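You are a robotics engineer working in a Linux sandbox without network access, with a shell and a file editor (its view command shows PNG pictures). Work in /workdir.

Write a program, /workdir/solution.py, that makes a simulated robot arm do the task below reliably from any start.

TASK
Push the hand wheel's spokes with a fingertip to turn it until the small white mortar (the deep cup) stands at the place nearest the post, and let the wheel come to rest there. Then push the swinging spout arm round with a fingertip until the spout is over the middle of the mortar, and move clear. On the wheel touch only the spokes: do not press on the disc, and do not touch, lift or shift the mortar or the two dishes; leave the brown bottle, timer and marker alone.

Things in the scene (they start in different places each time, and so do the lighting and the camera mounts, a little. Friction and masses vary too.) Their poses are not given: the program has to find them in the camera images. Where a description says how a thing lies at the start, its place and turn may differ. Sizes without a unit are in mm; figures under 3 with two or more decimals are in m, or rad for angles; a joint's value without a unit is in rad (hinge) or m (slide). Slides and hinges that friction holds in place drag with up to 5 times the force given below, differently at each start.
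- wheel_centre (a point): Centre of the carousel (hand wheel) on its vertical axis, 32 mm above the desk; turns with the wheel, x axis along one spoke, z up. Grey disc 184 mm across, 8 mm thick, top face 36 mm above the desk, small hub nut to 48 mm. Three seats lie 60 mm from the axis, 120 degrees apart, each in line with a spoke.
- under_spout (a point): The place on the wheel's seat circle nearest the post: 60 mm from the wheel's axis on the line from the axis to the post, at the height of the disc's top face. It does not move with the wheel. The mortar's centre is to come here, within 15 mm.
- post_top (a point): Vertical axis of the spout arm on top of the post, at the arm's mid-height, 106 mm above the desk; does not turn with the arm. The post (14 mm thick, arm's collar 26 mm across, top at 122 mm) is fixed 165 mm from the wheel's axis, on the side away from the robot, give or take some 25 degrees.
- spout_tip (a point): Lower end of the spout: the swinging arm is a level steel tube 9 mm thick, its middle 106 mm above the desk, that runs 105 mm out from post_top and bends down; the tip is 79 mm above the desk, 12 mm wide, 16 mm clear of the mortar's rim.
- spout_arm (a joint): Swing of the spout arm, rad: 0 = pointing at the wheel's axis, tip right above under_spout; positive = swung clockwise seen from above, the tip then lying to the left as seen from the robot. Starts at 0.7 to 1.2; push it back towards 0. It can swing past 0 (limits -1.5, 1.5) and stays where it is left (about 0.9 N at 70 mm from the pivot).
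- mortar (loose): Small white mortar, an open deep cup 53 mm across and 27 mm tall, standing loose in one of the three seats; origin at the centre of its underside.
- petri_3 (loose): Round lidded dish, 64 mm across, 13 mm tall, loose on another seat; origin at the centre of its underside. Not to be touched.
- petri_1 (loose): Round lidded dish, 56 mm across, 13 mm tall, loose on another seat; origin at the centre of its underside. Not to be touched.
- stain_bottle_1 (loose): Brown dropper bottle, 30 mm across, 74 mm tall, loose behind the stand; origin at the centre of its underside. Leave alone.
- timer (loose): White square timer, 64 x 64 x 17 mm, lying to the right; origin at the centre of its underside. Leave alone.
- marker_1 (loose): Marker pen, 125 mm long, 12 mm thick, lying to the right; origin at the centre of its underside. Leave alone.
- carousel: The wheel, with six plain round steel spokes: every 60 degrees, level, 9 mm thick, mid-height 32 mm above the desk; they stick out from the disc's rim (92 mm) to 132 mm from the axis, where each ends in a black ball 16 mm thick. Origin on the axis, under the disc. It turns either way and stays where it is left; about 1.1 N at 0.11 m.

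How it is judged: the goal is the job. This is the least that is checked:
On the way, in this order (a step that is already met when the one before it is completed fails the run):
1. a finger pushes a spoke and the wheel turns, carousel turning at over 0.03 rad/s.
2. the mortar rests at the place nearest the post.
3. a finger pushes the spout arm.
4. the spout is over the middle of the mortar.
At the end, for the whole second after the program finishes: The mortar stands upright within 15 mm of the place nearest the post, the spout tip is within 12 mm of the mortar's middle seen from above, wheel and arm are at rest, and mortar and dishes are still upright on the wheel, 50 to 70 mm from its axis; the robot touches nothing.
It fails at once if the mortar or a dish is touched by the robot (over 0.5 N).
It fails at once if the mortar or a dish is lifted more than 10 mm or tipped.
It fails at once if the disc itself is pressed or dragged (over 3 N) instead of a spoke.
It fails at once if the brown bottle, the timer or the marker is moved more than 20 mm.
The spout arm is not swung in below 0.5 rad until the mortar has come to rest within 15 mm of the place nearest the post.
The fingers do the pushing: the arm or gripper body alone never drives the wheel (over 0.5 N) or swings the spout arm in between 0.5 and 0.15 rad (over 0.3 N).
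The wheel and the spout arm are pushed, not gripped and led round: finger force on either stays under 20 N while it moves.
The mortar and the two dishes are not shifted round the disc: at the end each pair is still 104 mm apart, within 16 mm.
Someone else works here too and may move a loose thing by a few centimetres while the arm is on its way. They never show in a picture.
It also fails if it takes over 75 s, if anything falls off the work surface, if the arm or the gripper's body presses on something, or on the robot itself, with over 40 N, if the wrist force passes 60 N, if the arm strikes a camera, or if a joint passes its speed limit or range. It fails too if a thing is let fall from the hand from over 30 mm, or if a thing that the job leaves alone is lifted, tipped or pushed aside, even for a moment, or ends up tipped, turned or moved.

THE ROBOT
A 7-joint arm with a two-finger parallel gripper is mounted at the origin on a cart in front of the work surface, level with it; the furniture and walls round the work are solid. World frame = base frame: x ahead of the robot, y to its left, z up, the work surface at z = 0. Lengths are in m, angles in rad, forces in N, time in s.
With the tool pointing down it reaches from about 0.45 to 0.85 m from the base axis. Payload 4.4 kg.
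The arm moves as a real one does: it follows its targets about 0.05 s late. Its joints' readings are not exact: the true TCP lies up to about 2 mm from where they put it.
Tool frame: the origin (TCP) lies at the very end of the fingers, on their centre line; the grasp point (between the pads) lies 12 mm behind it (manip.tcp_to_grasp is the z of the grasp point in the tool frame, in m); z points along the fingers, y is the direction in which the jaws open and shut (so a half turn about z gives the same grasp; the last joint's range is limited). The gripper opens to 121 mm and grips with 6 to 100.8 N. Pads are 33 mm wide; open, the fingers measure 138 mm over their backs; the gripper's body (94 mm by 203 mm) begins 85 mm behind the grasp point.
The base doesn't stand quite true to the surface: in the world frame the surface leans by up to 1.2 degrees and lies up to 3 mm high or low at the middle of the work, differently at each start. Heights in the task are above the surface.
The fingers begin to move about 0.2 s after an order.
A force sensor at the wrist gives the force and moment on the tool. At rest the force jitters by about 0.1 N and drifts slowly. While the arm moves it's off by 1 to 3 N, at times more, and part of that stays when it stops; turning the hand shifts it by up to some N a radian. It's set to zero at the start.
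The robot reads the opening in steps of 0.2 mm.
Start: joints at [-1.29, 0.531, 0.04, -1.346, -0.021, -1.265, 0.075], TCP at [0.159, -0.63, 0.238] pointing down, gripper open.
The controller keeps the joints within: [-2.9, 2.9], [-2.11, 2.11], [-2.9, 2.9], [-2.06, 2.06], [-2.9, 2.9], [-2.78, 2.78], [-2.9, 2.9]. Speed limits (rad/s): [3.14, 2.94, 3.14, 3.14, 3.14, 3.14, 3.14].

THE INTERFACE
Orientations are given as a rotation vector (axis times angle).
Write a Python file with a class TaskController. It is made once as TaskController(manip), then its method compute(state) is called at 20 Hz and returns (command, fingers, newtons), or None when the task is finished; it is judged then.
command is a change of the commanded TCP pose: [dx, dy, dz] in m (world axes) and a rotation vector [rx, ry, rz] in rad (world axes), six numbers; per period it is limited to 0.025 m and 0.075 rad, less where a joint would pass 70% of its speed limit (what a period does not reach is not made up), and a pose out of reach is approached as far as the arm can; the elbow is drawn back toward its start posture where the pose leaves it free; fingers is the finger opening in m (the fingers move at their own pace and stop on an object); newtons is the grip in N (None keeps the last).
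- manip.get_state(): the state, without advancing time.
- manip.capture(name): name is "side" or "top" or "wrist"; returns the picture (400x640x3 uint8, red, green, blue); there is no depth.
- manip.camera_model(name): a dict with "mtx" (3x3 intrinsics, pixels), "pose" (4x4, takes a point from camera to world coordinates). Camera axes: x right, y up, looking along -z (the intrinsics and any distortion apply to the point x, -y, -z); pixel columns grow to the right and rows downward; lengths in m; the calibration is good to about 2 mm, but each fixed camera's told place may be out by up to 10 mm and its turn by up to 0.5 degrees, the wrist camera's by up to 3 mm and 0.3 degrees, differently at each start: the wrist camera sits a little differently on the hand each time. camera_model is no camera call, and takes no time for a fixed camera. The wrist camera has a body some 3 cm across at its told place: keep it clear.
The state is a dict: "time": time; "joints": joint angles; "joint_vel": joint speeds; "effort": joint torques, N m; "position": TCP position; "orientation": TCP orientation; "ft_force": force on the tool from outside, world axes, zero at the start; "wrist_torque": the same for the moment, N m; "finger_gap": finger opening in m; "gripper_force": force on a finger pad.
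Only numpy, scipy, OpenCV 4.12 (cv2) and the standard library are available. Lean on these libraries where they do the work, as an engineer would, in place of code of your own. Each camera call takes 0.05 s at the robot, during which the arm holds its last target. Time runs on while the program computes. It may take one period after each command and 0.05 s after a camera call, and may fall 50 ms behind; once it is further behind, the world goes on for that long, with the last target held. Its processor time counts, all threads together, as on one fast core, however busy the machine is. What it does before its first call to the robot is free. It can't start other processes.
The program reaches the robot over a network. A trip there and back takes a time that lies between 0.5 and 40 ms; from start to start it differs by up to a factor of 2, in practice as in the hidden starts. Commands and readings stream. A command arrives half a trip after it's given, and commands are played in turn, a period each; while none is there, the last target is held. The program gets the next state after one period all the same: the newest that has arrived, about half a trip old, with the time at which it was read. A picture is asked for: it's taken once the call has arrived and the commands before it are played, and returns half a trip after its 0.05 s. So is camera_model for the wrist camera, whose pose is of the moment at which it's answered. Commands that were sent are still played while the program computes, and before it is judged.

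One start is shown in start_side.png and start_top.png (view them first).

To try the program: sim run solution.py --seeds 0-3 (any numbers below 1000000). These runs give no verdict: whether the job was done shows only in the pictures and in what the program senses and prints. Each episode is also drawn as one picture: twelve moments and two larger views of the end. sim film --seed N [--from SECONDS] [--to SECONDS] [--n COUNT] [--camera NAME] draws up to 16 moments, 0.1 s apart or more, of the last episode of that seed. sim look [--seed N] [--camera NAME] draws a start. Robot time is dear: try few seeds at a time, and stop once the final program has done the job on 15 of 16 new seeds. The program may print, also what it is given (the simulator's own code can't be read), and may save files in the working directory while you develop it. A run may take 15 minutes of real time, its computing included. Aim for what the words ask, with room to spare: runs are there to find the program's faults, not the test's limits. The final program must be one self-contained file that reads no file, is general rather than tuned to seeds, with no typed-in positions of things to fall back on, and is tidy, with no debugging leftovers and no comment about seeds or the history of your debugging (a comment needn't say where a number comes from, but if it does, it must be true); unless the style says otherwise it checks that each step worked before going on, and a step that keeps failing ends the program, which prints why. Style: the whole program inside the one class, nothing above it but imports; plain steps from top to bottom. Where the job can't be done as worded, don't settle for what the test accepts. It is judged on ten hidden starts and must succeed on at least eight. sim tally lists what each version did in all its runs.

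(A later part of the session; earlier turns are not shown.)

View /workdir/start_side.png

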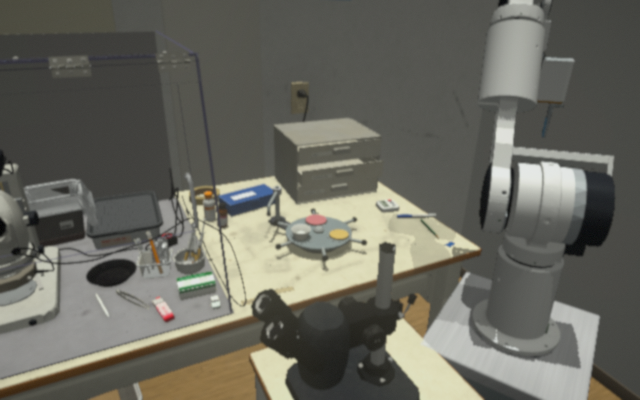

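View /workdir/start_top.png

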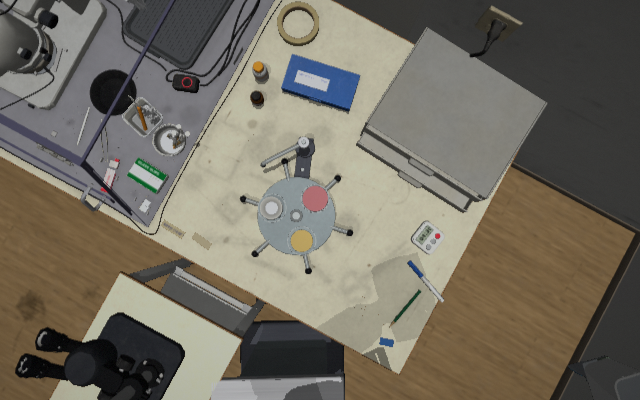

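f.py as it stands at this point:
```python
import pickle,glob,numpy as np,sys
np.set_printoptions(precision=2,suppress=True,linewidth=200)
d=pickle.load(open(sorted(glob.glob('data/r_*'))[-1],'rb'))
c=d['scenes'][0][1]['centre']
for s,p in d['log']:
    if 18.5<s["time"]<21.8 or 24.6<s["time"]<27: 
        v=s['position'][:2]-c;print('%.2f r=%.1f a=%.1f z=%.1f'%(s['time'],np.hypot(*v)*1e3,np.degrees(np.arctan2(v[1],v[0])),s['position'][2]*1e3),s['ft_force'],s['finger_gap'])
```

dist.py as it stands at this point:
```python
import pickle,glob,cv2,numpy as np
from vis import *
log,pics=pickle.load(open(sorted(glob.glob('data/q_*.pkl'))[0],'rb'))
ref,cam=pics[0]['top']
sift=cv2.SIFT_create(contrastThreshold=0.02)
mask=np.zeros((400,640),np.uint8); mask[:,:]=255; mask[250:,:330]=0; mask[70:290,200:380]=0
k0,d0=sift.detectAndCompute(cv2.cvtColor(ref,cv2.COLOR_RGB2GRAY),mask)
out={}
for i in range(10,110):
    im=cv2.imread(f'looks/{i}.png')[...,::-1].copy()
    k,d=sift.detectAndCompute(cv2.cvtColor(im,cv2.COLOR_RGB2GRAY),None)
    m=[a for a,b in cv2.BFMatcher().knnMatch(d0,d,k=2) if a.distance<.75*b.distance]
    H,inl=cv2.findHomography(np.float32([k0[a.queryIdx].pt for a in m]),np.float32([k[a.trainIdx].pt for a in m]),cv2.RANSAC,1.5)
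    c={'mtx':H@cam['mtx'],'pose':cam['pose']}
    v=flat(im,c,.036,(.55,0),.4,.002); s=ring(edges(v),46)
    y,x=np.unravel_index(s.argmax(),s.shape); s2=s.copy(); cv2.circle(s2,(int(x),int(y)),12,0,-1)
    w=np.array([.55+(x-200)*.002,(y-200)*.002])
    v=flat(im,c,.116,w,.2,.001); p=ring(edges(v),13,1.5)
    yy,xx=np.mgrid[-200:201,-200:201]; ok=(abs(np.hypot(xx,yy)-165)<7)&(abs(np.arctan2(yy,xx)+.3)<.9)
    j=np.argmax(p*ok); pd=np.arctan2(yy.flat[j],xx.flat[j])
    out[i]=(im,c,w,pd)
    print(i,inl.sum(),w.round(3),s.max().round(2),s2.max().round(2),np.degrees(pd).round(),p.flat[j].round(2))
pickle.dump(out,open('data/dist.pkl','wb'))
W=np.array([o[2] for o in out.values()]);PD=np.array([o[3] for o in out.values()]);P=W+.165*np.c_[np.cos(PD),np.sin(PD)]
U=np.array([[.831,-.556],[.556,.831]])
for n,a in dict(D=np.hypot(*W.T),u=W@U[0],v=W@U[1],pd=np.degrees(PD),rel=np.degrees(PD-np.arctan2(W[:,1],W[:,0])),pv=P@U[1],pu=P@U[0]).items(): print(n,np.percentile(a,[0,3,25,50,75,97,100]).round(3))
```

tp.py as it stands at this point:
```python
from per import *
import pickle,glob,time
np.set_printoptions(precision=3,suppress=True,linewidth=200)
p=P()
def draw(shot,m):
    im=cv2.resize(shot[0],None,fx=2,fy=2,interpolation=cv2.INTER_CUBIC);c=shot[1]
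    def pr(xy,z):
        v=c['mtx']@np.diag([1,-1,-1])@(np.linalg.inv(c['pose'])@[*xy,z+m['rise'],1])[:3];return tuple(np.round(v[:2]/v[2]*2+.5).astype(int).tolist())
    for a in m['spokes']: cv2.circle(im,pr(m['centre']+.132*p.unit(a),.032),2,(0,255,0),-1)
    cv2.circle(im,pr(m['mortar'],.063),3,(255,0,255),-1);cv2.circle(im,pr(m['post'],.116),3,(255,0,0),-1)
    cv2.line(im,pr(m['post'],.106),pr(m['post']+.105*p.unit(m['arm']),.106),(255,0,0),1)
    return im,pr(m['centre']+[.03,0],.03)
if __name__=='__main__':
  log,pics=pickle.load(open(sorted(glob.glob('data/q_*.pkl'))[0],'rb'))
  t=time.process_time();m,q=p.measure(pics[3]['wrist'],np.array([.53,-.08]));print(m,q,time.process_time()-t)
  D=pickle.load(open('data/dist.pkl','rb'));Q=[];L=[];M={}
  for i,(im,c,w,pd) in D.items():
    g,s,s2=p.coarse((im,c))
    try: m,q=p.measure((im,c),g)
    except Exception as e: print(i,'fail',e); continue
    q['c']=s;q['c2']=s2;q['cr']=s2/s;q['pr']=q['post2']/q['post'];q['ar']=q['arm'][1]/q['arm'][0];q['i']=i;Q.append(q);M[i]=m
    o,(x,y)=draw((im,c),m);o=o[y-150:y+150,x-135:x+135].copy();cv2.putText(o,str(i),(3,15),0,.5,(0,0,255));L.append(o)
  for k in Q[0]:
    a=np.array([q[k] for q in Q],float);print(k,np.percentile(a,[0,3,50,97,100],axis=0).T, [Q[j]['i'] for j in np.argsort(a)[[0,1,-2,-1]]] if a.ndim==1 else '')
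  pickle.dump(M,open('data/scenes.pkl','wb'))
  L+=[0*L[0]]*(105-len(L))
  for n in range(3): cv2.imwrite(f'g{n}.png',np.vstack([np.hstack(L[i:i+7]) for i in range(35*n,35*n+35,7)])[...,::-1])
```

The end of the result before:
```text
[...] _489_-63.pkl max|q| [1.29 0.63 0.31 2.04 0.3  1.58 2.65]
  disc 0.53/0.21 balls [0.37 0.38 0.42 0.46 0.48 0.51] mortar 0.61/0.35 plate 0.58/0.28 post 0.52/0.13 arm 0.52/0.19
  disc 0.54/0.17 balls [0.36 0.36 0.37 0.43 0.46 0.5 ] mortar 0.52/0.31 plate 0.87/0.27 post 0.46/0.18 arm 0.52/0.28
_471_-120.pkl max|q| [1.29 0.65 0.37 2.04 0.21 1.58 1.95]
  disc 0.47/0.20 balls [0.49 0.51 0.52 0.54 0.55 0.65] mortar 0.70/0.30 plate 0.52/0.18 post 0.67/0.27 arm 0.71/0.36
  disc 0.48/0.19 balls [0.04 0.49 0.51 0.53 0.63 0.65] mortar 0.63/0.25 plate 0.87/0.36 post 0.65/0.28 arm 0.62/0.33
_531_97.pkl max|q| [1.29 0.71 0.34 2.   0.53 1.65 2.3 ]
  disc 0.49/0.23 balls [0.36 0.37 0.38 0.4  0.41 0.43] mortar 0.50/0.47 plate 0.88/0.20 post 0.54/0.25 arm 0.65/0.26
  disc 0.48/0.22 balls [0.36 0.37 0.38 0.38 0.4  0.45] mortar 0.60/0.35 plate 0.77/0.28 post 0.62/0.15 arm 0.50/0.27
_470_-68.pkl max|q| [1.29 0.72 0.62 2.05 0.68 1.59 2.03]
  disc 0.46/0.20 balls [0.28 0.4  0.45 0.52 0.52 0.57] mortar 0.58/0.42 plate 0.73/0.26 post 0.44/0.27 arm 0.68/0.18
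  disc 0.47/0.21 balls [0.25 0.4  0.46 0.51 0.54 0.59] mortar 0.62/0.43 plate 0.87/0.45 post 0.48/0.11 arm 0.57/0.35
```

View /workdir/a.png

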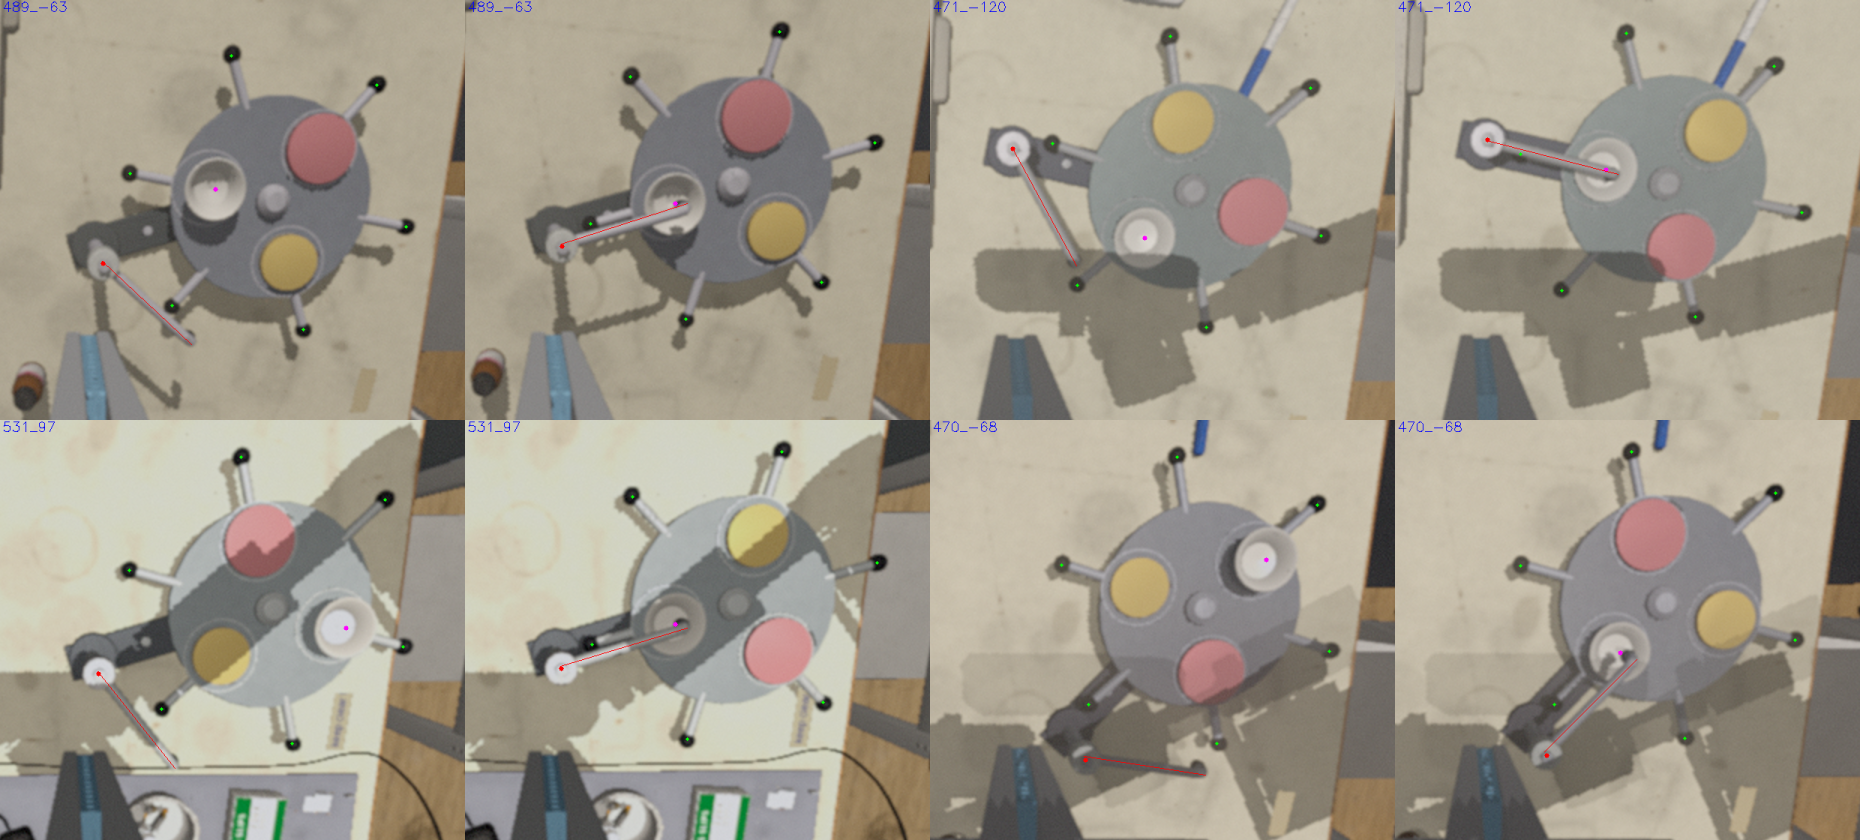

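```bash
cd /workdir; cat > f.py <<'E'
import pickle,glob,numpy as np,sys
np.set_printoptions(precision=1,suppress=True,linewidth=200)
for f in sorted(glob.glob('data/r_*'))[-2:]:
  d=pickle.load(open(f,'rb'));i,j=[m[:2] for m in d['moves'] if np.ndim(m[2])][-1];F0=d['log'][i][0]['ft_force']
  for s,p in d['log'][i:j+12:3]: print('%.2f z=%.1f h=%.2f'%(s['time'],s['position'][2]*1e3,p[3]),s['ft_force']-F0,(s['position']-p[:3])*1e3)
  print()
E
python3 f.py; sim film --seed 98 --from 29.5 --to 34 --n 8 --camera wrist
```

```text
30.53 z=89.7 h=-2.10 [0. 0. 0.] [-0.7 -0.1 -1.3]
30.68 z=89.5 h=-2.10 [-0.2 -0.3  0.4] [ 0.4 -0.1 -1.4]
30.83 z=90.0 h=-2.10 [-0.1  0.2  0.7] [ 1.8  0.1 -1. ]
30.98 z=90.2 h=-2.10 [ 0.2 -0.   0.5] [ 1.8  0.1 -0.8]
31.13 z=90.4 h=-2.10 [0.1 0.1 0.4] [ 1.8 -0.3 -0.6]
31.28 z=90.7 h=-2.10 [ 4.4  0.6 -1. ] [ 3.1 -1.  -0.3]
31.43 z=90.6 h=-2.10 [ 4.  -1.1 -0.5] [ 3.1 -1.3 -0.4]
31.58 z=90.5 h=-2.10 [ 4.7 -0.2  1.8] [ 3.8 -1.5 -0.4]
31.73 z=90.7 h=-2.10 [ 4.8 -2.1  1.4] [ 5.3 -1.5 -0.3]
31.88 z=90.7 h=-2.10 [ 5.6 -1.3  2.1] [ 6.6 -0.7 -0.3]
32.03 z=90.7 h=-2.10 [ 5.  -1.   1.3] [ 6.4  0.9 -0.2]
32.18 z=90.8 h=-2.10 [ 5.1 -0.5  1.5] [ 6.1  1.9 -0.2]
32.33 z=90.8 h=-2.10 [ 4.4 -0.2  2.2] [ 5.5  3.  -0.2]
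32.48 z=90.6 h=-2.10 [4.8 0.7 2.2] [ 4.9  3.9 -0.3]
32.63 z=90.5 h=-2.06 [2.7 1.7 2.6] [ 4.6  3.9 -0.5]
32.78 z=90.8 h=-1.95 [3.7 1.9 1.4] [ 3.9  4.7 -0.2]
32.93 z=90.9 h=-1.85 [3.1 2.7 1.6] [ 2.9  5.1 -0.1]
33.08 z=90.7 h=-1.81 [2.3 3.5 5. ] [ 0.1  2.7 -0.3]
33.23 z=90.6 h=-1.81 [1.2 3.7 6.4] [-1.4  0.5 -0.3]
33.38 z=90.5 h=-1.81 [0.6 1.2 1.5] [-2.8 -4.2 -0.5]
33.53 z=89.7 h=-1.81 [-0.6  0.5  0.1] [-2.9 -3.1 -1.2]
33.68 z=89.8 h=-1.81 [-0.3  0.5  0. ] [-1.3  0.8 -2.6]

38.53 z=87.2 h=-2.10 [0. 0. 0.] [-0.7  0.1 -1. ]
38.68 z=87.0 h=-2.10 [ 0.2 -0.5 -0.1] [ 0.2  0.8 -1.2]
38.83 z=87.4 h=-2.10 [-0.1 -0.5  0.4] [ 1.1  1.7 -0.8]
38.98 z=87.5 h=-2.10 [-0.3 -0.3  0.3] [ 1.1  1.7 -0.7]
39.13 z=87.6 h=-2.10 [ 0.1 -0.4 -0. ] [ 1.2  1.4 -0.7]
39.28 z=87.7 h=-2.10 [ 2.8  1.7 -1.2] [ 2.1  1.8 -0.5]
39.43 z=87.8 h=-2.10 [ 3.9  1.2 -0.5] [ 2.5  1.6 -0.4]
39.58 z=87.8 h=-2.10 [2.9 1.4 1.9] [ 2.9  2.  -0.4]
39.73 z=87.9 h=-2.05 [5.  1.3 1. ] [ 4.4  2.4 -0.3]
39.88 z=88.3 h=-1.95 [5.3 1.8 0.5] [4.2 4.1 0.1]
40.03 z=88.3 h=-1.84 [4.3 3.1 0.7] [4.3 5.1 0.1]
40.18 z=88.2 h=-1.73 [4.1 2.6 1.8] [ 3.8  5.6 -0. ]
40.33 z=88.1 h=-1.62 [4.8 3.1 2.1] [ 3.3  6.1 -0.1]
40.48 z=88.1 h=-1.51 [4.7 2.6 2.2] [ 2.4  6.8 -0.1]
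40.63 z=88.0 h=-1.40 [4.4 3.9 1.6] [ 1.7  7.1 -0.2]
40.78 z=88.0 h=-1.30 [3.6 4.  1.5] [ 0.7  6.8 -0.2]
40.93 z=87.8 h=-1.26 [1.8 3.4 4.5] [-0.4  3.3 -0.4]
41.08 z=87.7 h=-1.26 [2.2 3.6 5.8] [-0.7  0.3 -0.5]
41.23 z=87.7 h=-1.26 [1.6 0.5 1.9] [ 0.7 -4.5 -0.5]
41.38 z=86.8 h=-1.26 [ 0.9 -1.2  0. ] [-0.8 -4.2 -1.4]
41.53 z=87.5 h=-1.26 [ 0.7 -0.2  0. ] [-1.1  0.3 -2.1]

picture: /workdir/pics/part_4_98.png
```

```bash
cd /workdir; sed -n 1,215p solution.py; awk 'length>120' solution.py
```

```bash
cd /workdir; sim run solution.py --seeds 500-503
```

```text
import cv2
import numpy as np
from scipy.ndimage import convolve1d, map_coordinates
from scipy.spatial.transform import Rotation


class TaskController:
    """Turns the wheel until the mortar is nearest the post, then swings the spout over it.

    Both are pushed with the narrow edge of the closed fingers. A hand pose is
    [x, y, z, heading, lean]: heading is the direction of the tool's x axis seen from
    above, and lean tips the top of the hand that way. Directions are counter-clockwise
    from the world's x axis; units are m, rad, N and s.
    """

    # Wheel, mortar and spout arm.
    DISC_RADIUS, DISC_Z = 0.092, 0.036
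    SPOKE_Z, SPOKE_PITCH, ROD_RADIUS = 0.032, np.pi / 3, 0.0045
    BALL_CIRCLE, BALL_RADIUS = 0.132, 0.008
    SEAT_CIRCLE, MORTAR_RADIUS, MORTAR_RIM_Z = 0.060, 0.0265, 0.063
    POST_DISTANCE, COLLAR_RADIUS, COLLAR_Z = 0.165, 0.013, 0.116
    PLATE_HALF_WIDTH, PLATE_Z = 0.0178, 0.008  # the base plate that joins wheel and post
    ARM_Z, ARM_LENGTH = 0.106, 0.105

    # Robot.
    PERIOD = 0.05
    FINGERTIP_HALF_SIZE = np.array([0.0165, 0.0085])
    SHOULDER, WRIST_TO_TIP = np.array([0.0, 0.0, 0.287]), 0.376
    NEAREST_WRIST = 0.498  # from the shoulder; any nearer and the elbow has to swing aside

    # Motion.
    SLIM_HEADING = -2.1  # lays the gripper's long side along the glass case on the left
    LOOK_Z, TRAVEL_Z = 0.35, 0.21
    TRAVEL_SPEED, NEAR_SPEED, ENTRY_SPEED, TURN_RATE = 0.30, 0.16, 0.07, 1.3
    TOUCH_SPEED, PUSH_SPEED = 0.018, 0.05  # a jolt to the wheel would make its load slide
    SPOKE_PUSH_RADIUS, SPOKE_PUSH_Z, STROKE_SPAN = 0.112, 0.017, 1.12
    ARM_PUSH_Z = 0.089
    GAP, LIFT = 0.008, 0.050  # stand-off beside a rod, and the rise that takes the fingers clear of it
    ENTRY_FORCE, FORCE_LIMIT = 8.0, 15.0

    # Checks.
    MORTAR_TOLERANCE, SPOUT_TOLERANCE = 0.006, 0.005
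    TRIES, LAST_TRY_TIME = 3, 62.0

    def __init__(self, manip):
        self.manip = manip
        self.state = None
        self.pose = None
        self.sent_position = None
        self.sent_rotation = None
        self.steps = self.job()

    def compute(self, state):
        self.state = state
        try:
            command = next(self.steps, None)
        except RuntimeError as reason:
            print(f"Stopped at {state['time']:.1f} s: {reason}")
            return None
        return None if command is None else (command, 0.0, 20.0)

    # ---------------------------------------------------------------- the job

    def job(self):
        # 1. Find the wheel roughly from the top camera and lift the hand.
        centre = self.find_wheel()
        yield from self.settle(0)
        heading, lean, _ = self.sent_rotation.as_euler("ZYX")
        self.pose = np.r_[self.sent_position, heading, lean]

        # 2. Measure wheel, mortar, post and spout arm with the wrist camera.
        scene = yield from self.look(centre)

        # 3. Turn the wheel until the mortar is seen at the place nearest the post.
        tries = 0
        while abs(scene["turn"]) * self.SEAT_CIRCLE > self.MORTAR_TOLERANCE:
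            tries = self.count_try(tries, "the mortar is not at the place nearest the post")
            yield from self.turn_wheel(scene)
            scene = yield from self.look(scene["centre"])

        # 4. Swing the arm until the spout is seen over the mortar.
        tries, extra = 0, 0.0
        while abs(scene["swing"]) * self.ARM_LENGTH > self.SPOUT_TOLERANCE:
            tries = self.count_try(tries, "the spout is not over the mortar")
            swing = scene["swing"] + extra
            yield from self.swing_arm(scene, swing)
            scene = yield from self.look(scene["centre"])
            # A push that fell short would fall short again, so the next aims that much further.
            extra = np.clip(extra + scene["swing"], -0.08, 0.08) if scene["swing"] * swing > 0 else 0.0

        # 5. The hand is now high and clear; check the result as a whole.
        place = scene["centre"] + self.SEAT_CIRCLE * self.unit(scene["post_direction"])
        spout = scene["post"] + self.ARM_LENGTH * self.unit(scene["arm_direction"])
        mortar_off, spout_off = np.linalg.norm(scene["mortar"] - [place, spout], axis=1) * 1000
        result = f"mortar {mortar_off:.1f} mm from its place, spout {spout_off:.1f} mm from the mortar's middle"
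        if mortar_off > 15 or spout_off > 12:
            raise RuntimeError(result)
        print(f"Done at {self.state['time']:.1f} s: {result}")

    def count_try(self, tries, trouble):
        if tries >= self.TRIES:
            raise RuntimeError(f"{trouble} after {tries} tries")
        if self.state["time"] > self.LAST_TRY_TIME:
            raise RuntimeError(f"{trouble} and there is no time for another try")
        return tries + 1

    def look(self, centre):
        """Hold the hand high beside the wheel, fingers out of the way, and measure the scene."""
        spot = centre + 0.175 * self.unit(self.SLIM_HEADING + np.pi / 2) - 0.06 * self.unit(self.SLIM_HEADING)
        yield from self.travel(np.r_[spot, self.LOOK_Z, self.SLIM_HEADING, 0.0])
        for shift in ([0, 0, 0], [0.02, -0.02, 0.03], [-0.05, -0.01, 0.02]):
            if any(shift):
                yield from self.move_freely([self.pose + np.r_[shift, 0, 0]], self.NEAR_SPEED)
            yield from self.settle(0.35)
            try:
                return self.measure(self.shoot("wrist"), centre)
            except LookupError as missing:
                print(f"The wrist camera did not find {missing}")
        raise RuntimeError("the scene could not be measured from three viewpoints")

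    def turn_wheel(self, scene):
        """Turn the wheel by scene["turn"], in strokes of up to one spoke pitch."""
        centre, left_to_turn, sense = scene["centre"], abs(scene["turn"]), np.sign(scene["turn"])
        ahead = self.bearing(centre)

        # Work on the flank with more room, within reach and well away from post and spout arm.
        side, berth = (1, 1.25) if ahead < -0.06 else (-1, 0.75)
        far_end = max(np.interp(np.linalg.norm(centre), [0.46, 0.57], [1.05, 1.57]),
                      side * self.wrap(scene["post_direction"] - ahead) + berth)
        finger_lag = (self.ROD_RADIUS + self.FINGERTIP_HALF_SIZE[0]) / self.SPOKE_PUSH_RADIUS
        sector_start = ahead + side * (far_end + self.STROKE_SPAN / 2) + sense * (finger_lag - self.STROKE_SPAN / 2)
        tip_z = self.SPOKE_PUSH_Z + scene["rise"]

        def beside_spoke(direction, gap, lift):
            """Lean the hand away from the robot just enough to keep the wrist within reach."""
            rod = np.r_[centre + self.SPOKE_PUSH_RADIUS * self.unit(direction), self.SPOKE_Z + scene["rise"]]
            heading = direction - side * np.pi / 2
            leans = np.linspace(0, 0.36, 7)
            tip = np.r_[centre + self.SPOKE_PUSH_RADIUS * self.unit(direction - sense * finger_lag), tip_z]
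            wrists = tip + self.WRIST_TO_TIP * np.c_[np.outer(np.sin(leans), self.unit(heading)), np.cos(leans)]
            reach = np.maximum.accumulate(np.linalg.norm(wrists - self.SHOULDER, axis=1))
            lean = np.interp(self.NEAREST_WRIST, reach, leans)
            return self.beside_rod(rod, direction, sense, heading, lean, gap, tip_z + lift)

        spoke, end = scene["spoke_direction"], None
        while left_to_turn > 0.02:
            head_start = (sense * (spoke - sector_start)) % self.SPOKE_PITCH
            start = sector_start + sense * head_start
            if end is None:
                yield from self.travel(beside_spoke(start, self.GAP, self.LIFT))
            else:
                way_back = [beside_spoke(a, self.GAP, self.LIFT) for a in np.linspace(end, start, 12)]
                yield from self.move_freely(way_back, self.NEAR_SPEED)
            stroke = min(left_to_turn, self.STROKE_SPAN - head_start)
            spoke = end = start + sense * stroke
            left_to_turn -= stroke
            if not (yield from self.push(beside_spoke, start, end)):
                return

    def swing_arm(self, scene, swing):
        """Swing the spout arm counter-clockwise by this angle, in one stroke."""
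        post, sense = scene["post"], np.sign(swing)
        start = scene["arm_direction"]
        end = start + swing

        # On the left the hand leans away from the glass case and keeps its long side along it.
        if self.bearing(post) > -0.04:
            radius, lean, least_heading = 0.060, 0.45, min(self.SLIM_HEADING, end - 1.5 * np.pi)
        else:
            radius, lean, least_heading = 0.075, 0.20, -np.inf

        # The hand is turned half round where the last joint would run out of range.
        half_turn = 0.0
        if max(min(start, end) - 1.5 * np.pi, least_heading) < -2.85:
            half_turn, lean = np.pi, -lean

        def beside_arm(direction, gap, lift):
            rod = np.r_[post + radius * self.unit(direction), self.ARM_Z + scene["rise"]]
            heading = max(direction - 1.5 * np.pi, least_heading) + half_turn
            return self.beside_rod(rod, direction, sense, heading, lean, gap, self.ARM_PUSH_Z + scene["rise"] + lift)

        yield from self.travel(beside_arm(start, self.GAP, self.LIFT))
        yield from self.push(beside_arm, start, end)

    def beside_rod(self, point, direction, sense, heading, lean, gap, tip_z):
        """Hand pose with the fingers `gap` behind a level rod and their tip at height tip_z.

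        The rod runs through `point` along `direction`; sense is +1 to push it counter-clockwise.
        """
        axes = self.rotation(heading, lean).as_matrix()
        normal = np.cross(np.r_[self.unit(direction), 0], axes[:, 2])
        normal /= np.linalg.norm(normal)
        stand_off = self.ROD_RADIUS + gap + self.FINGERTIP_HALF_SIZE @ np.abs(normal @ axes[:, :2])
        abreast = point - sense * stand_off * normal
        return np.r_[abreast + axes[:, 2] * (tip_z - abreast[2]) / axes[2, 2], heading, lean]

    def push(self, beside, start, end):
        """Go down behind a rod, push it from start to end and lift out; False if it was blocked."""
        yield from self.settle(0.25)
        if not (yield from self.move([beside(start, self.GAP, 0)], self.ENTRY_SPEED, self.ENTRY_FORCE)):
            print("The fingers met something on the way down")
            yield from self.move([beside(start, self.GAP, self.LIFT)], self.NEAR_SPEED, np.inf)
            return False

        directions = np.linspace(start, end, 40)
        arc = np.array([beside(direction, 0, 0) for direction in directions])
        travelled = np.linalg.norm(arc[:, :3] - arc[0, :3], axis=1)
        speeds = np.interp(travelled, [0.005, 0.020], [self.TOUCH_SPEED, self.PUSH_SPEED])
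        pushed = yield from self.move(arc, speeds, self.FORCE_LIMIT)
        if not pushed:
            print("The push was blocked")

        reached = directions[np.linalg.norm(arc - self.pose, axis=1).argmin()]
        yield from self.move([beside(reached, self.GAP, 0)], self.ENTRY_SPEED, np.inf)
        yield from self.move_freely([beside(reached, self.GAP, self.LIFT)], self.NEAR_SPEED)
```

```text
seed 500: ran (44.25 s, 0.39 s of it while the program computed)
  peaks (forces smoothed over 0.04 s; joint_speed as a share of its limit): {'wrist_N': 5.64, 'joint_speed': 0.39}
  printed:
    Done at 42.7 s: mortar 0.8 mm from its place, spout 1.1 mm from the mortar's middle
seed 501: ran (28.92 s, 0.38 s of it while the program computed)
  peaks (forces smoothed over 0.04 s; joint_speed as a share of its limit): {'wrist_N': 5.39, 'joint_speed': 0.46}
  printed:
    Done at 27.4 s: mortar 2.3 mm from its place, spout 4.4 mm from the mortar's middle
seed 502: ran (28.48 s, 0.38 s of it while the program computed)
  peaks (forces smoothed over 0.04 s; joint_speed as a share of its limit): {'wrist_N': 4.28, 'joint_speed': 0.48}
  printed:
    Done at 26.9 s: mortar 1.0 mm from its place, spout 0.8 mm from the mortar's middle
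seed 503: ran (38.33 s, 0.39 s of it while the program computed)
  peaks (forces smoothed over 0.04 s; joint_speed as a share of its limit): {'wrist_N': 9.79, 'joint_speed': 0.48}
  printed:
    Done at 36.8 s: mortar 3.3 mm from its place, spout 2.9 mm from the mortar's middle
seed 500 drawn, picture: /workdir/pics/film_21_500.png
seed 501 drawn, picture: /workdir/pics/film_21_501.png
seed 502 drawn, picture: /workdir/pics/film_21_502.png
seed 503 drawn, picture: /workdir/pics/film_21_503.png
4 run
```

```bash
cd /workdir; cat > ends.py <<'E'
import cv2,sys,glob,numpy as np
L=[]
for s in sys.argv[1:]:
    im=cv2.imread(sorted(glob.glob(f'pics/film_*_{s}.png'))[-1]);o=cv2.resize(im[675:985,270:600],None,fx=1.45,fy=1.45,interpolation=cv2.INTER_CUBIC);cv2.putText(o,s,(5,20),0,.7,(0,0,255),2);L.append(o)
cv2.imwrite('a.png',np.vstack([np.hstack(L[i:i+4]) for i in range(0,len(L),4)]))
E
python3 ends.py 500 501 502 503; sim film --seed 503 --from 28 --to 35 --n 16 --camera side
```

View /workdir/a.png

View /workdir/pics/film_21_503.png

```text
picture: /workdir/pics/part_5_503.png
```

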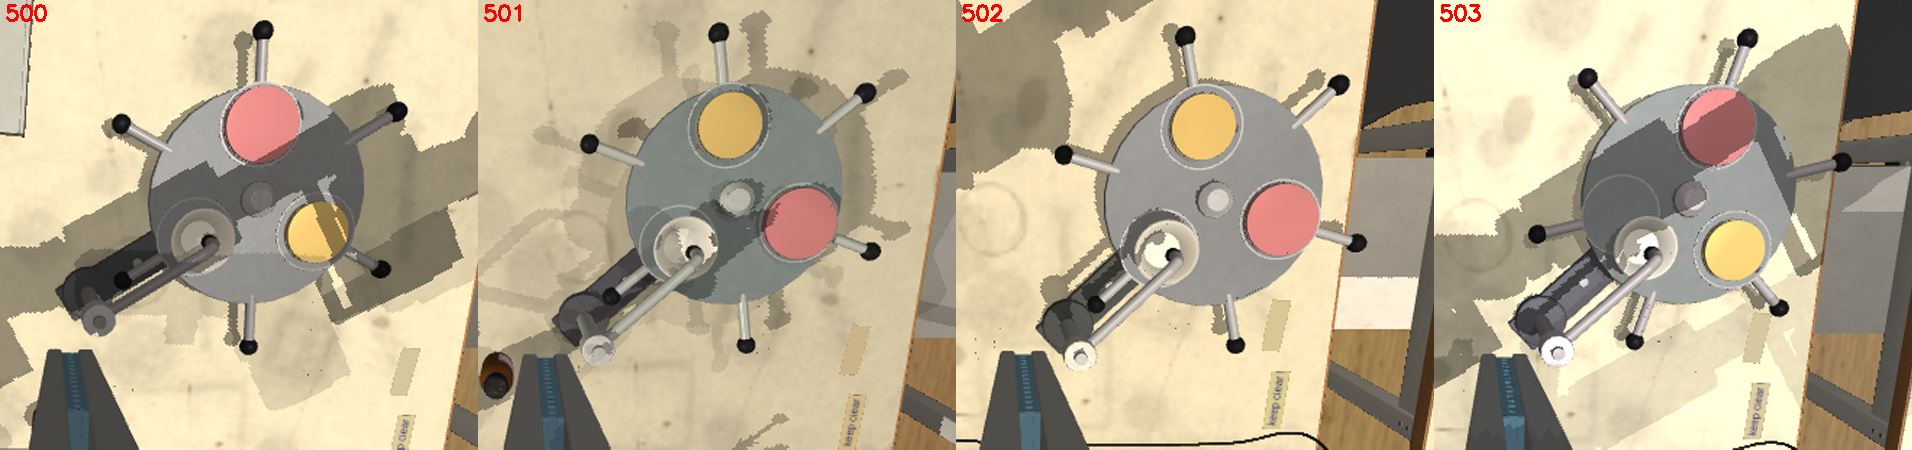

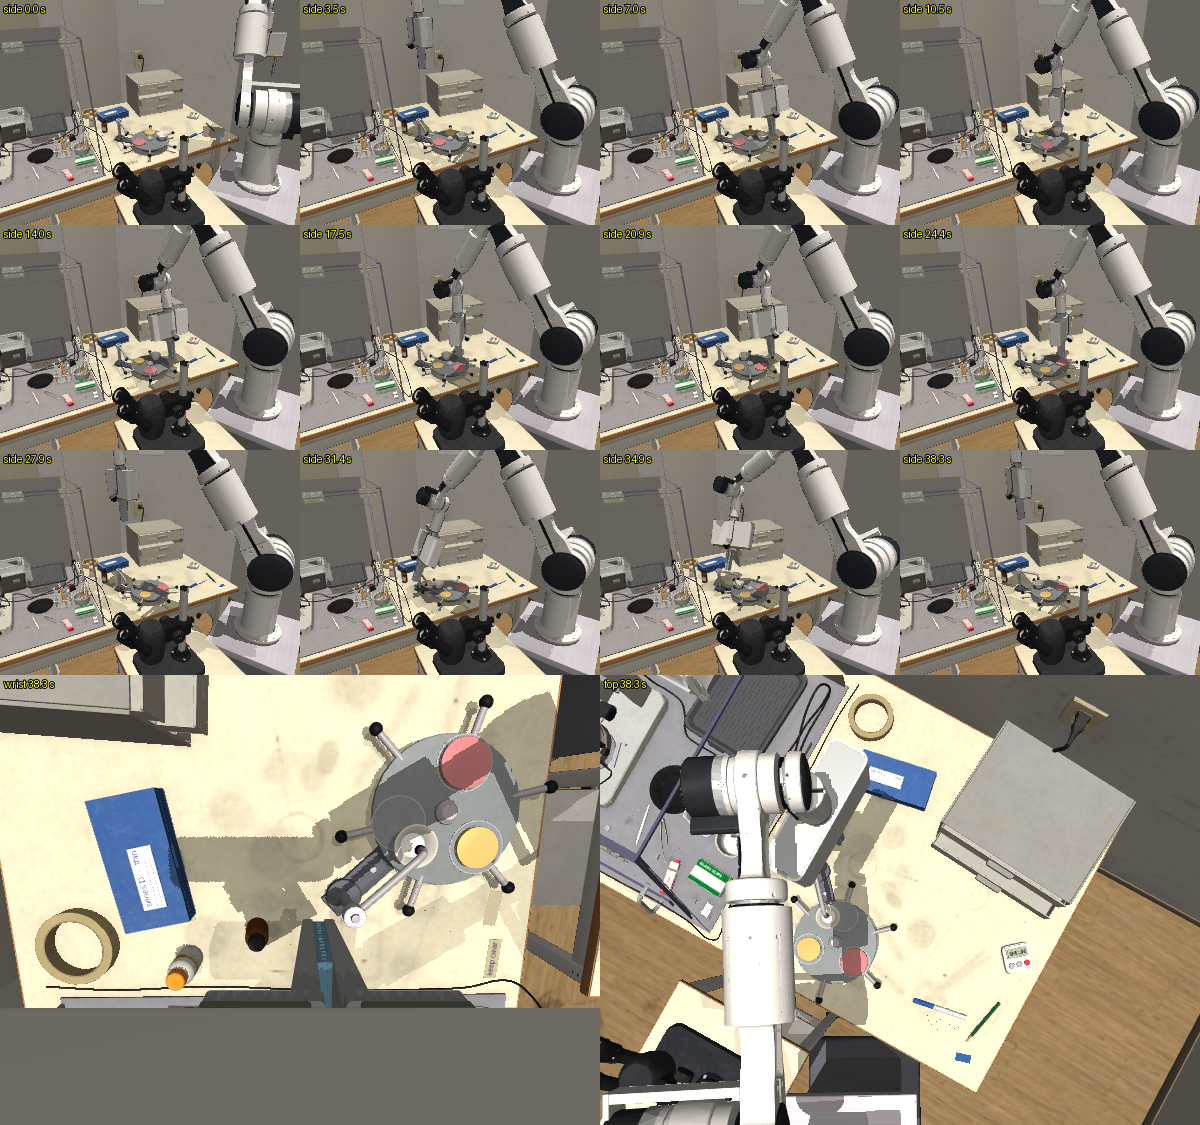

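```bash
cd /workdir; f=$(sim look --seed 503 --camera top | sed 's/picture: //'); python3 -c "
import cv2;im=cv2.imread('$f');cv2.imwrite('b.png',cv2.resize(im[110:310,180:380],None,fx=4,fy=4,interpolation=cv2.INTER_CUBIC))"; sim film --seed 503 --from 2 --to 28.5 --n 16 --camera wrist
cat > off.py <<'E'
import pickle,numpy as np,cv2
from solution import TaskController as T
t=T(None);D=pickle.load(open('data/dist.pkl','rb'));M=pickle.load(open('data/scenes.pkl','rb'));o=[]
for i,(im,c,w,pd) in D.items():
    m=M[i];p=t.measure_mortar((im,c),m['centre'],0);a=(t.bearing(p-m['centre'])-m['spokes'][0]+np.pi/6)%(np.pi/3)-np.pi/6
    turn=t.wrap(t.bearing(m['post']-m['centre'])-t.bearing(p-m['centre']))
    o.append((i,a*60,np.linalg.norm(p-m['centre'])*1e3,np.degrees(turn)))
o=np.array(o);np.set_printoptions(precision=1,suppress=True);print(o[np.argsort(-abs(o[:,1]))][:22],np.sort(abs(o[:,3]))[:5])
E
python3 off.py
```

View /workdir/b.png

View /workdir/pics/part_6_503.png

```text
picture: /workdir/pics/part_6_503.png
[[  93.    28.2   57.2   37.3]
 [  89.   -25.    57.4 -167.7]
 [  74.    22.8   60.3  140.8]
 [  58.    21.1   60.1   64.5]
 [  55.   -14.7   58.8  163.2]
 [  15.   -13.1   58.6  -36.4]
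 [  30.    10.5   62.8 -161.9]
 [  96.    -9.2   62.6   37. ]
 [  29.    -6.3   57.6  -45.6]
 [  56.     5.7   57.3  -56.2]
 [  84.     4.6   59.   -49.8]
 [  95.     4.4   57.   156.4]
 [  24.     3.6   59.2 -154.8]
 [  59.     3.2   57.1  143.9]
 [  51.    -3.1   66.6  166.7]
 [  71.     2.3   61.1   78. ]
 [  46.    -2.3   59.9  -77.1]
 [  42.    -2.1   62.2  -76.6]
 [  75.    -2.1   59.2  -89.2]
 [  16.    -1.9   60.6  -82.4]
 [  31.    -1.9   61.3  -35.7]
 [  36.    -1.9   61.8   34.3]] [26.5 27.4 28.4 30.4 31.4]
```

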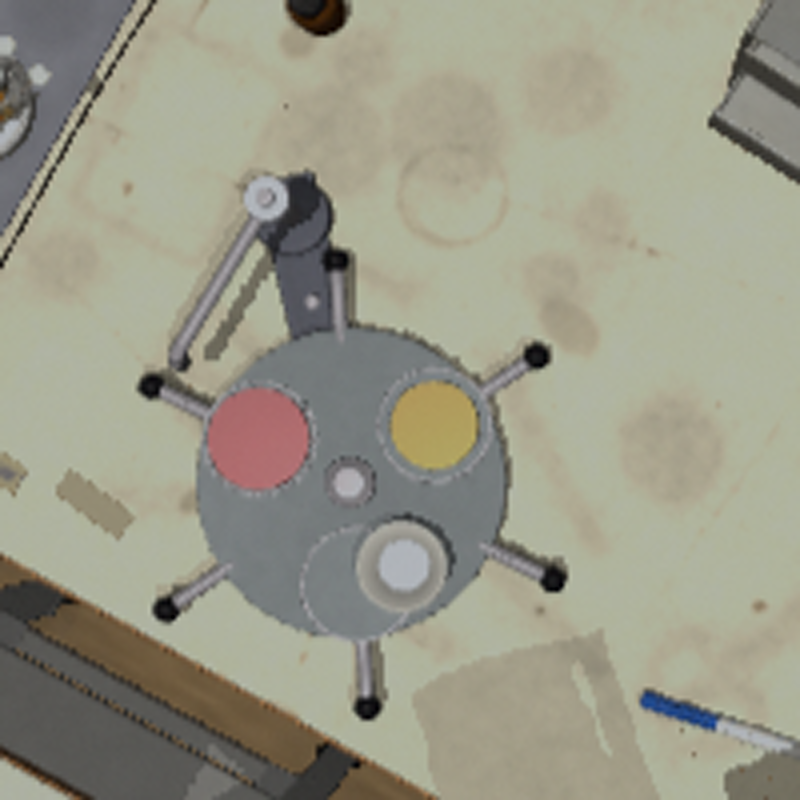

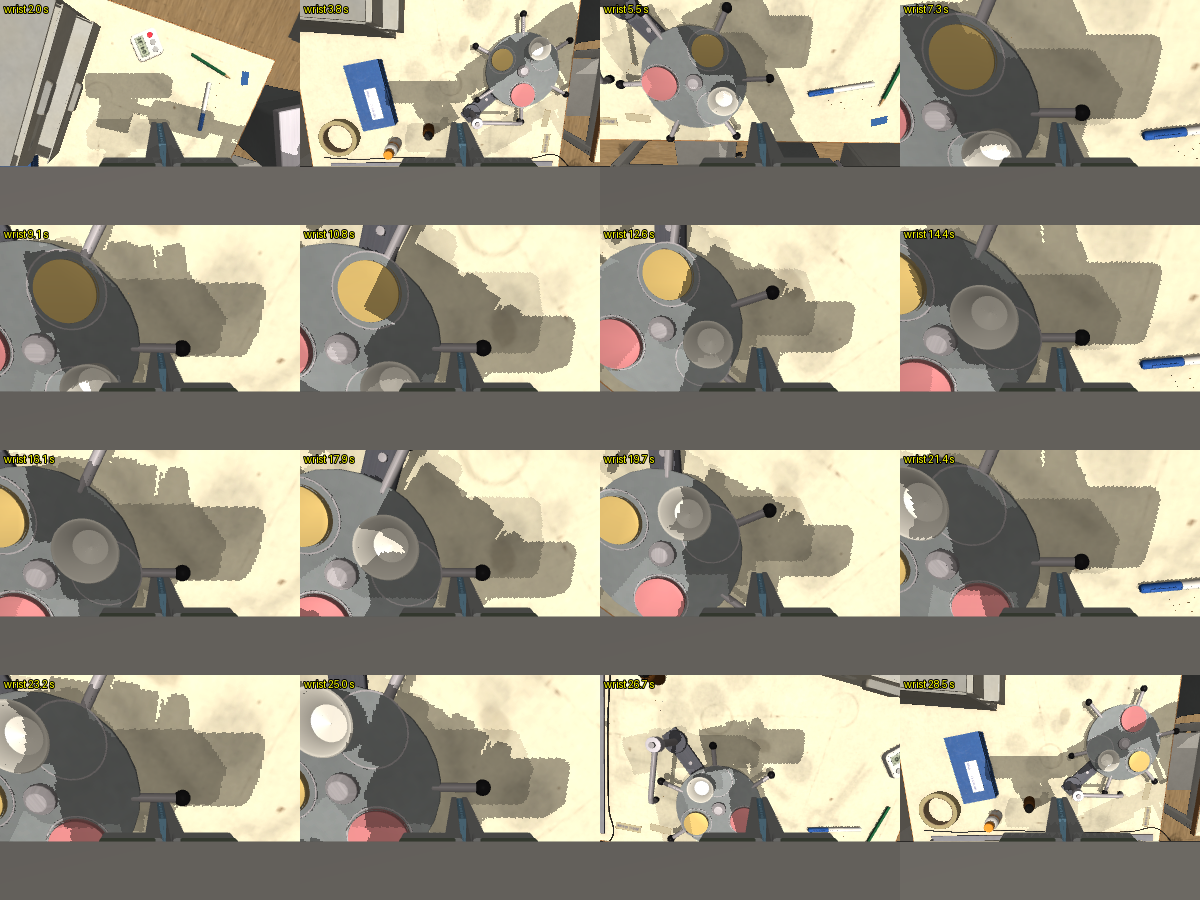

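```bash
cd /workdir; sed -i 's/# 1. Find the wheel roughly from the top camera and lift the hand./# 1. Find the wheel roughly from the top camera and note where the hand is./' solution.py; sim run solution.py --seeds 504-509 | grep -v drawn
```

```text
seed 504: ran (24.25 s, 0.4 s of it while the program computed)
  peaks (forces smoothed over 0.04 s; joint_speed as a share of its limit): {'wrist_N': 4.83, 'joint_speed': 0.4}
  printed:
    Done at 22.7 s: mortar 2.2 mm from its place, spout 1.9 mm from the mortar's middle
seed 505: ran (42.9 s, 0.52 s of it while the program computed)
  peaks (forces smoothed over 0.04 s; joint_speed as a share of its limit): {'wrist_N': 7.51, 'joint_speed': 0.5}
  printed:
    Done at 41.3 s: mortar 1.8 mm from its place, spout 2.5 mm from the mortar's middle
seed 506: ran (30.69 s, 0.32 s of it while the program computed)
  peaks (forces smoothed over 0.04 s; joint_speed as a share of its limit): {'wrist_N': 5.36, 'joint_speed': 0.45}
  printed:
    Done at 29.2 s: mortar 2.5 mm from its place, spout 1.8 mm from the mortar's middle
seed 507: ran (38.11 s, 0.47 s of it while the program computed)
  peaks (forces smoothed over 0.04 s; joint_speed as a share of its limit): {'wrist_N': 4.67, 'joint_speed': 0.39}
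  printed:
    Done at 36.5 s: mortar 0.9 mm from its place, spout 2.0 mm from the mortar's middle
seed 508: ran (32.78 s, 0.38 s of it while the program computed)
  peaks (forces smoothed over 0.04 s; joint_speed as a share of its limit): {'wrist_N': 3.33, 'joint_speed': 0.45}
  printed:
    Done at 31.2 s: mortar 1.1 mm from its place, spout 2.7 mm from the mortar's middle
seed 509: ran (28.72 s, 0.37 s of it while the program computed)
  peaks (forces smoothed over 0.04 s; joint_speed as a share of its limit): {'wrist_N': 6.61, 'joint_speed': 0.45}
  printed:
    Done at 27.1 s: mortar 0.5 mm from its place, spout 2.2 mm from the mortar's middle
6 run
```

```bash
cd /workdir; sim run solution.py --seeds 510-515 | grep -v drawn; python3 ends.py $(seq 504 515); sim tally
```

View /workdir/a.png

```text
seed 510: ran (38.03 s, 0.38 s of it while the program computed)
  peaks (forces smoothed over 0.04 s; joint_speed as a share of its limit): {'wrist_N': 5.74, 'joint_speed': 0.39}
  printed:
    Done at 36.5 s: mortar 1.7 mm from its place, spout 1.5 mm from the mortar's middle
seed 511: ran (23.77 s, 0.37 s of it while the program computed)
  peaks (forces smoothed over 0.04 s; joint_speed as a share of its limit): {'wrist_N': 3.81, 'joint_speed': 0.38}
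  printed:
    Done at 22.2 s: mortar 0.8 mm from its place, spout 1.1 mm from the mortar's middle
seed 512: ran (32.61 s, 0.38 s of it while the program computed)
  peaks (forces smoothed over 0.04 s; joint_speed as a share of its limit): {'wrist_N': 3.53, 'joint_speed': 0.45}
  printed:
    Done at 31.1 s: mortar 0.8 mm from its place, spout 0.2 mm from the mortar's middle
seed 513: ran (29.87 s, 0.38 s of it while the program computed)
  peaks (forces smoothed over 0.04 s; joint_speed as a share of its limit): {'wrist_N': 9.39, 'joint_speed': 0.46}
  printed:
    Done at 28.3 s: mortar 1.0 mm from its place, spout 3.3 mm from the mortar's middle
seed 514: ran (42.29 s, 0.34 s of it while the program computed)
  peaks (forces smoothed over 0.04 s; joint_speed as a share of its limit): {'wrist_N': 6.34, 'joint_speed': 0.48}
  printed:
    Done at 40.8 s: mortar 1.4 mm from its place, spout 0.6 mm from the mortar's middle
seed 515: ran (32.23 s, 0.38 s of it while the program computed)
  peaks (forces smoothed over 0.04 s; joint_speed as a share of its limit): {'wrist_N': 7.29, 'joint_speed': 0.45}
  printed:
    Done at 30.7 s: mortar 1.2 mm from its place, spout 0.7 mm from the mortar's middle
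6 run
version 1, probe.py: 6 runs, on seeds 0-5; peak wrist force 0 N, highest fall 0 mm, largest shift of a thing to be left alone 0 mm
version 2, probe2.py: 1 runs, on seeds 1; peak wrist force 4 N, highest fall 0 mm, largest shift of a thing to be left alone 0 mm
version 3, dbg.py: 2 runs, on seeds 1,89; peak wrist force 5 N, highest fall 0 mm, largest shift of a thing to be left alone 0 mm
version 4, dbg.py: 4 runs, on seeds 18,84,86,89; peak wrist force 5 N, highest fall 0 mm, largest shift of a thing to be left alone 0 mm
version 5, dbg.py: 4 runs, on seeds 20,69,98,104; peak wrist force 8 N, highest fall 0 mm, largest shift of a thing to be left alone 0 mm
version 6, solution.py: 4 runs, on seeds 500-503; peak wrist force 10 N, highest fall 0 mm, largest shift of a thing to be left alone 0 mm
version 7, solution.py as it stands: 12 runs, on seeds 504-515; peak wrist force 9 N, highest fall 0 mm, largest shift of a thing to be left alone 0 mm
```

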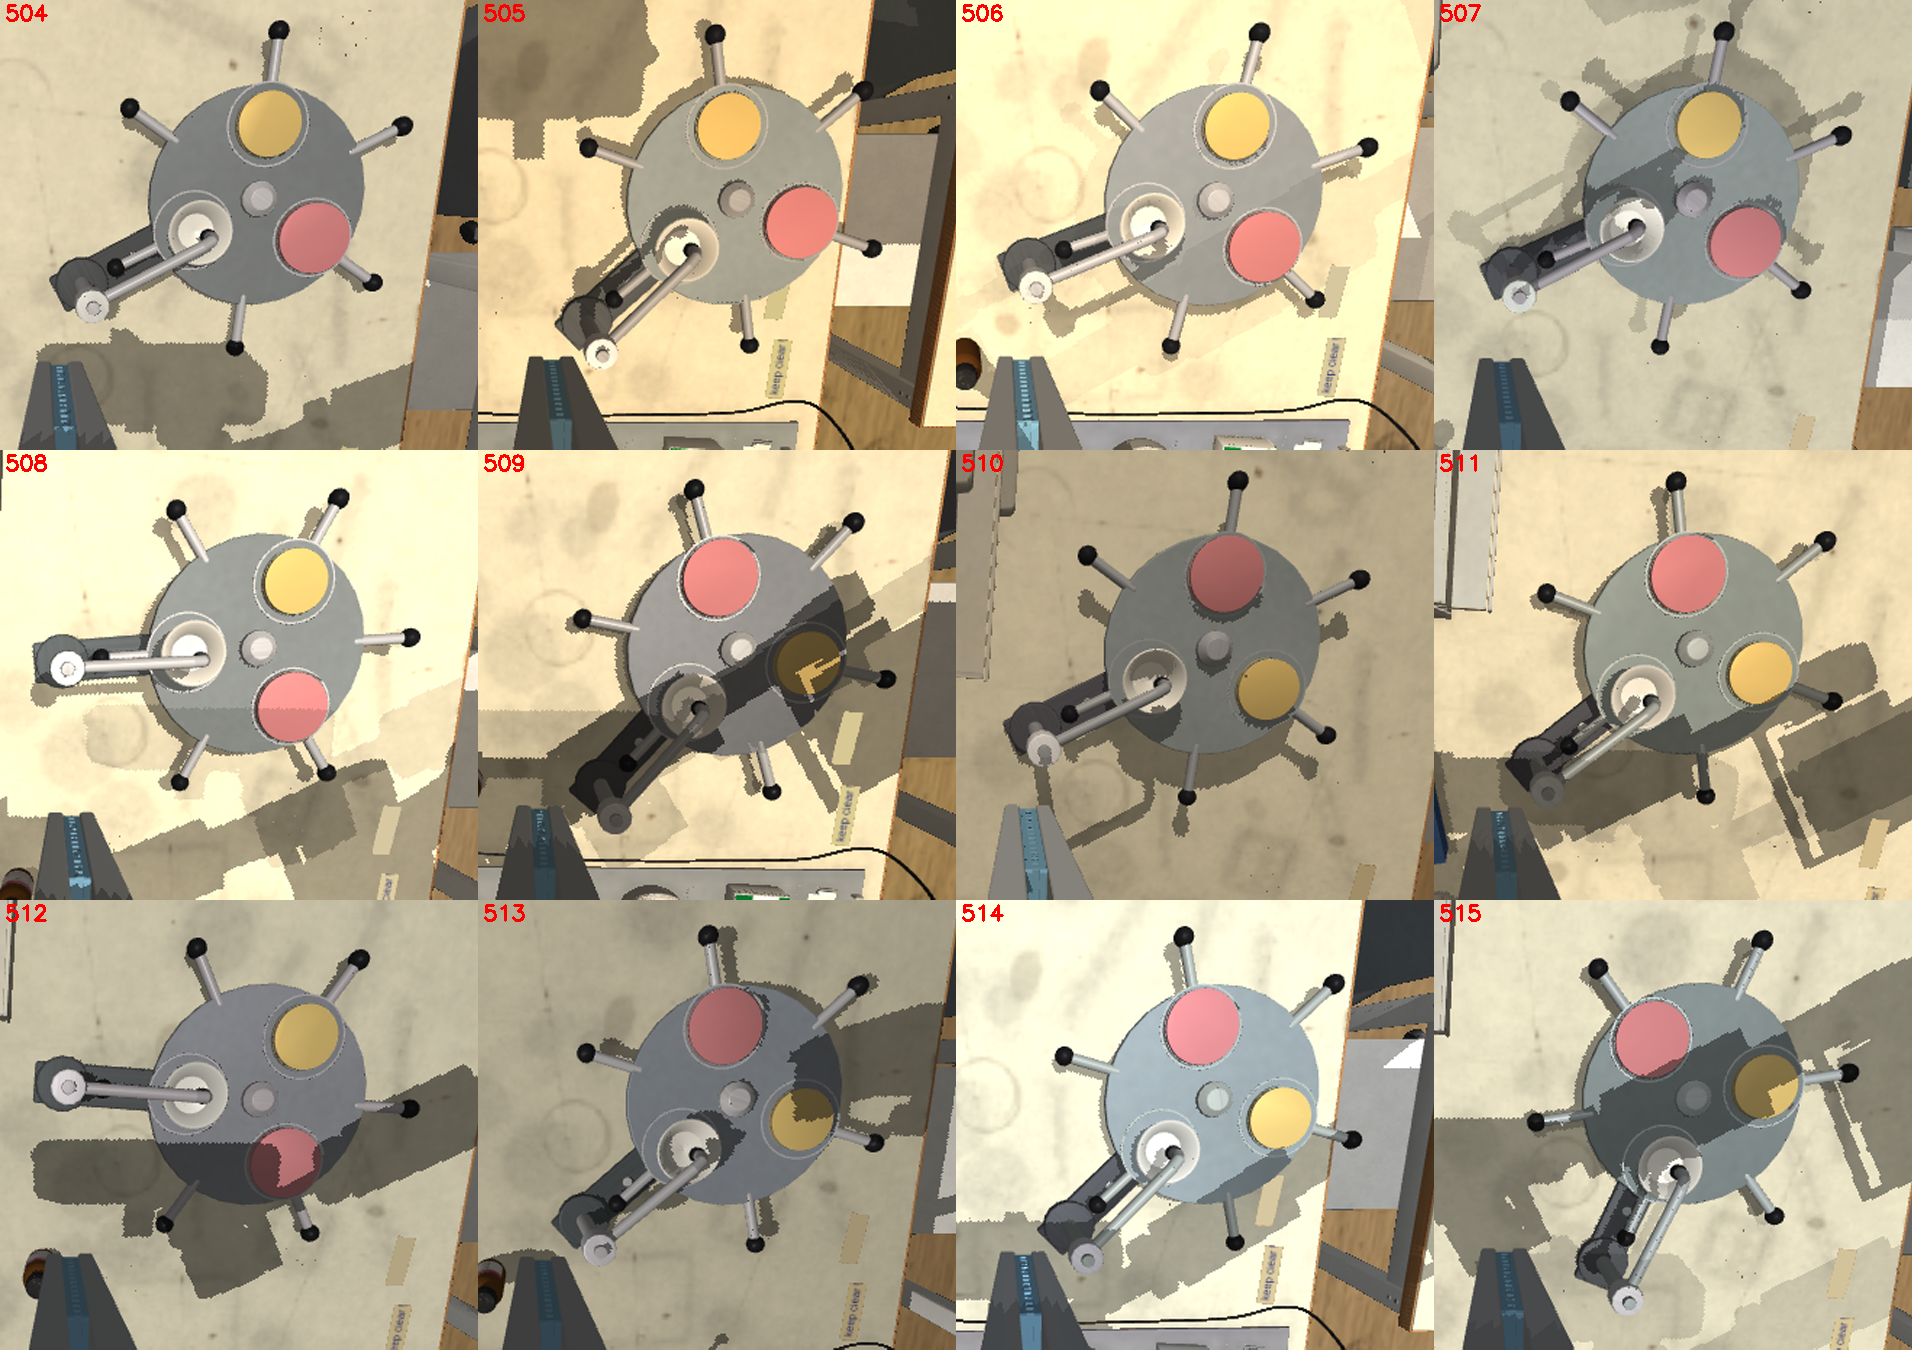

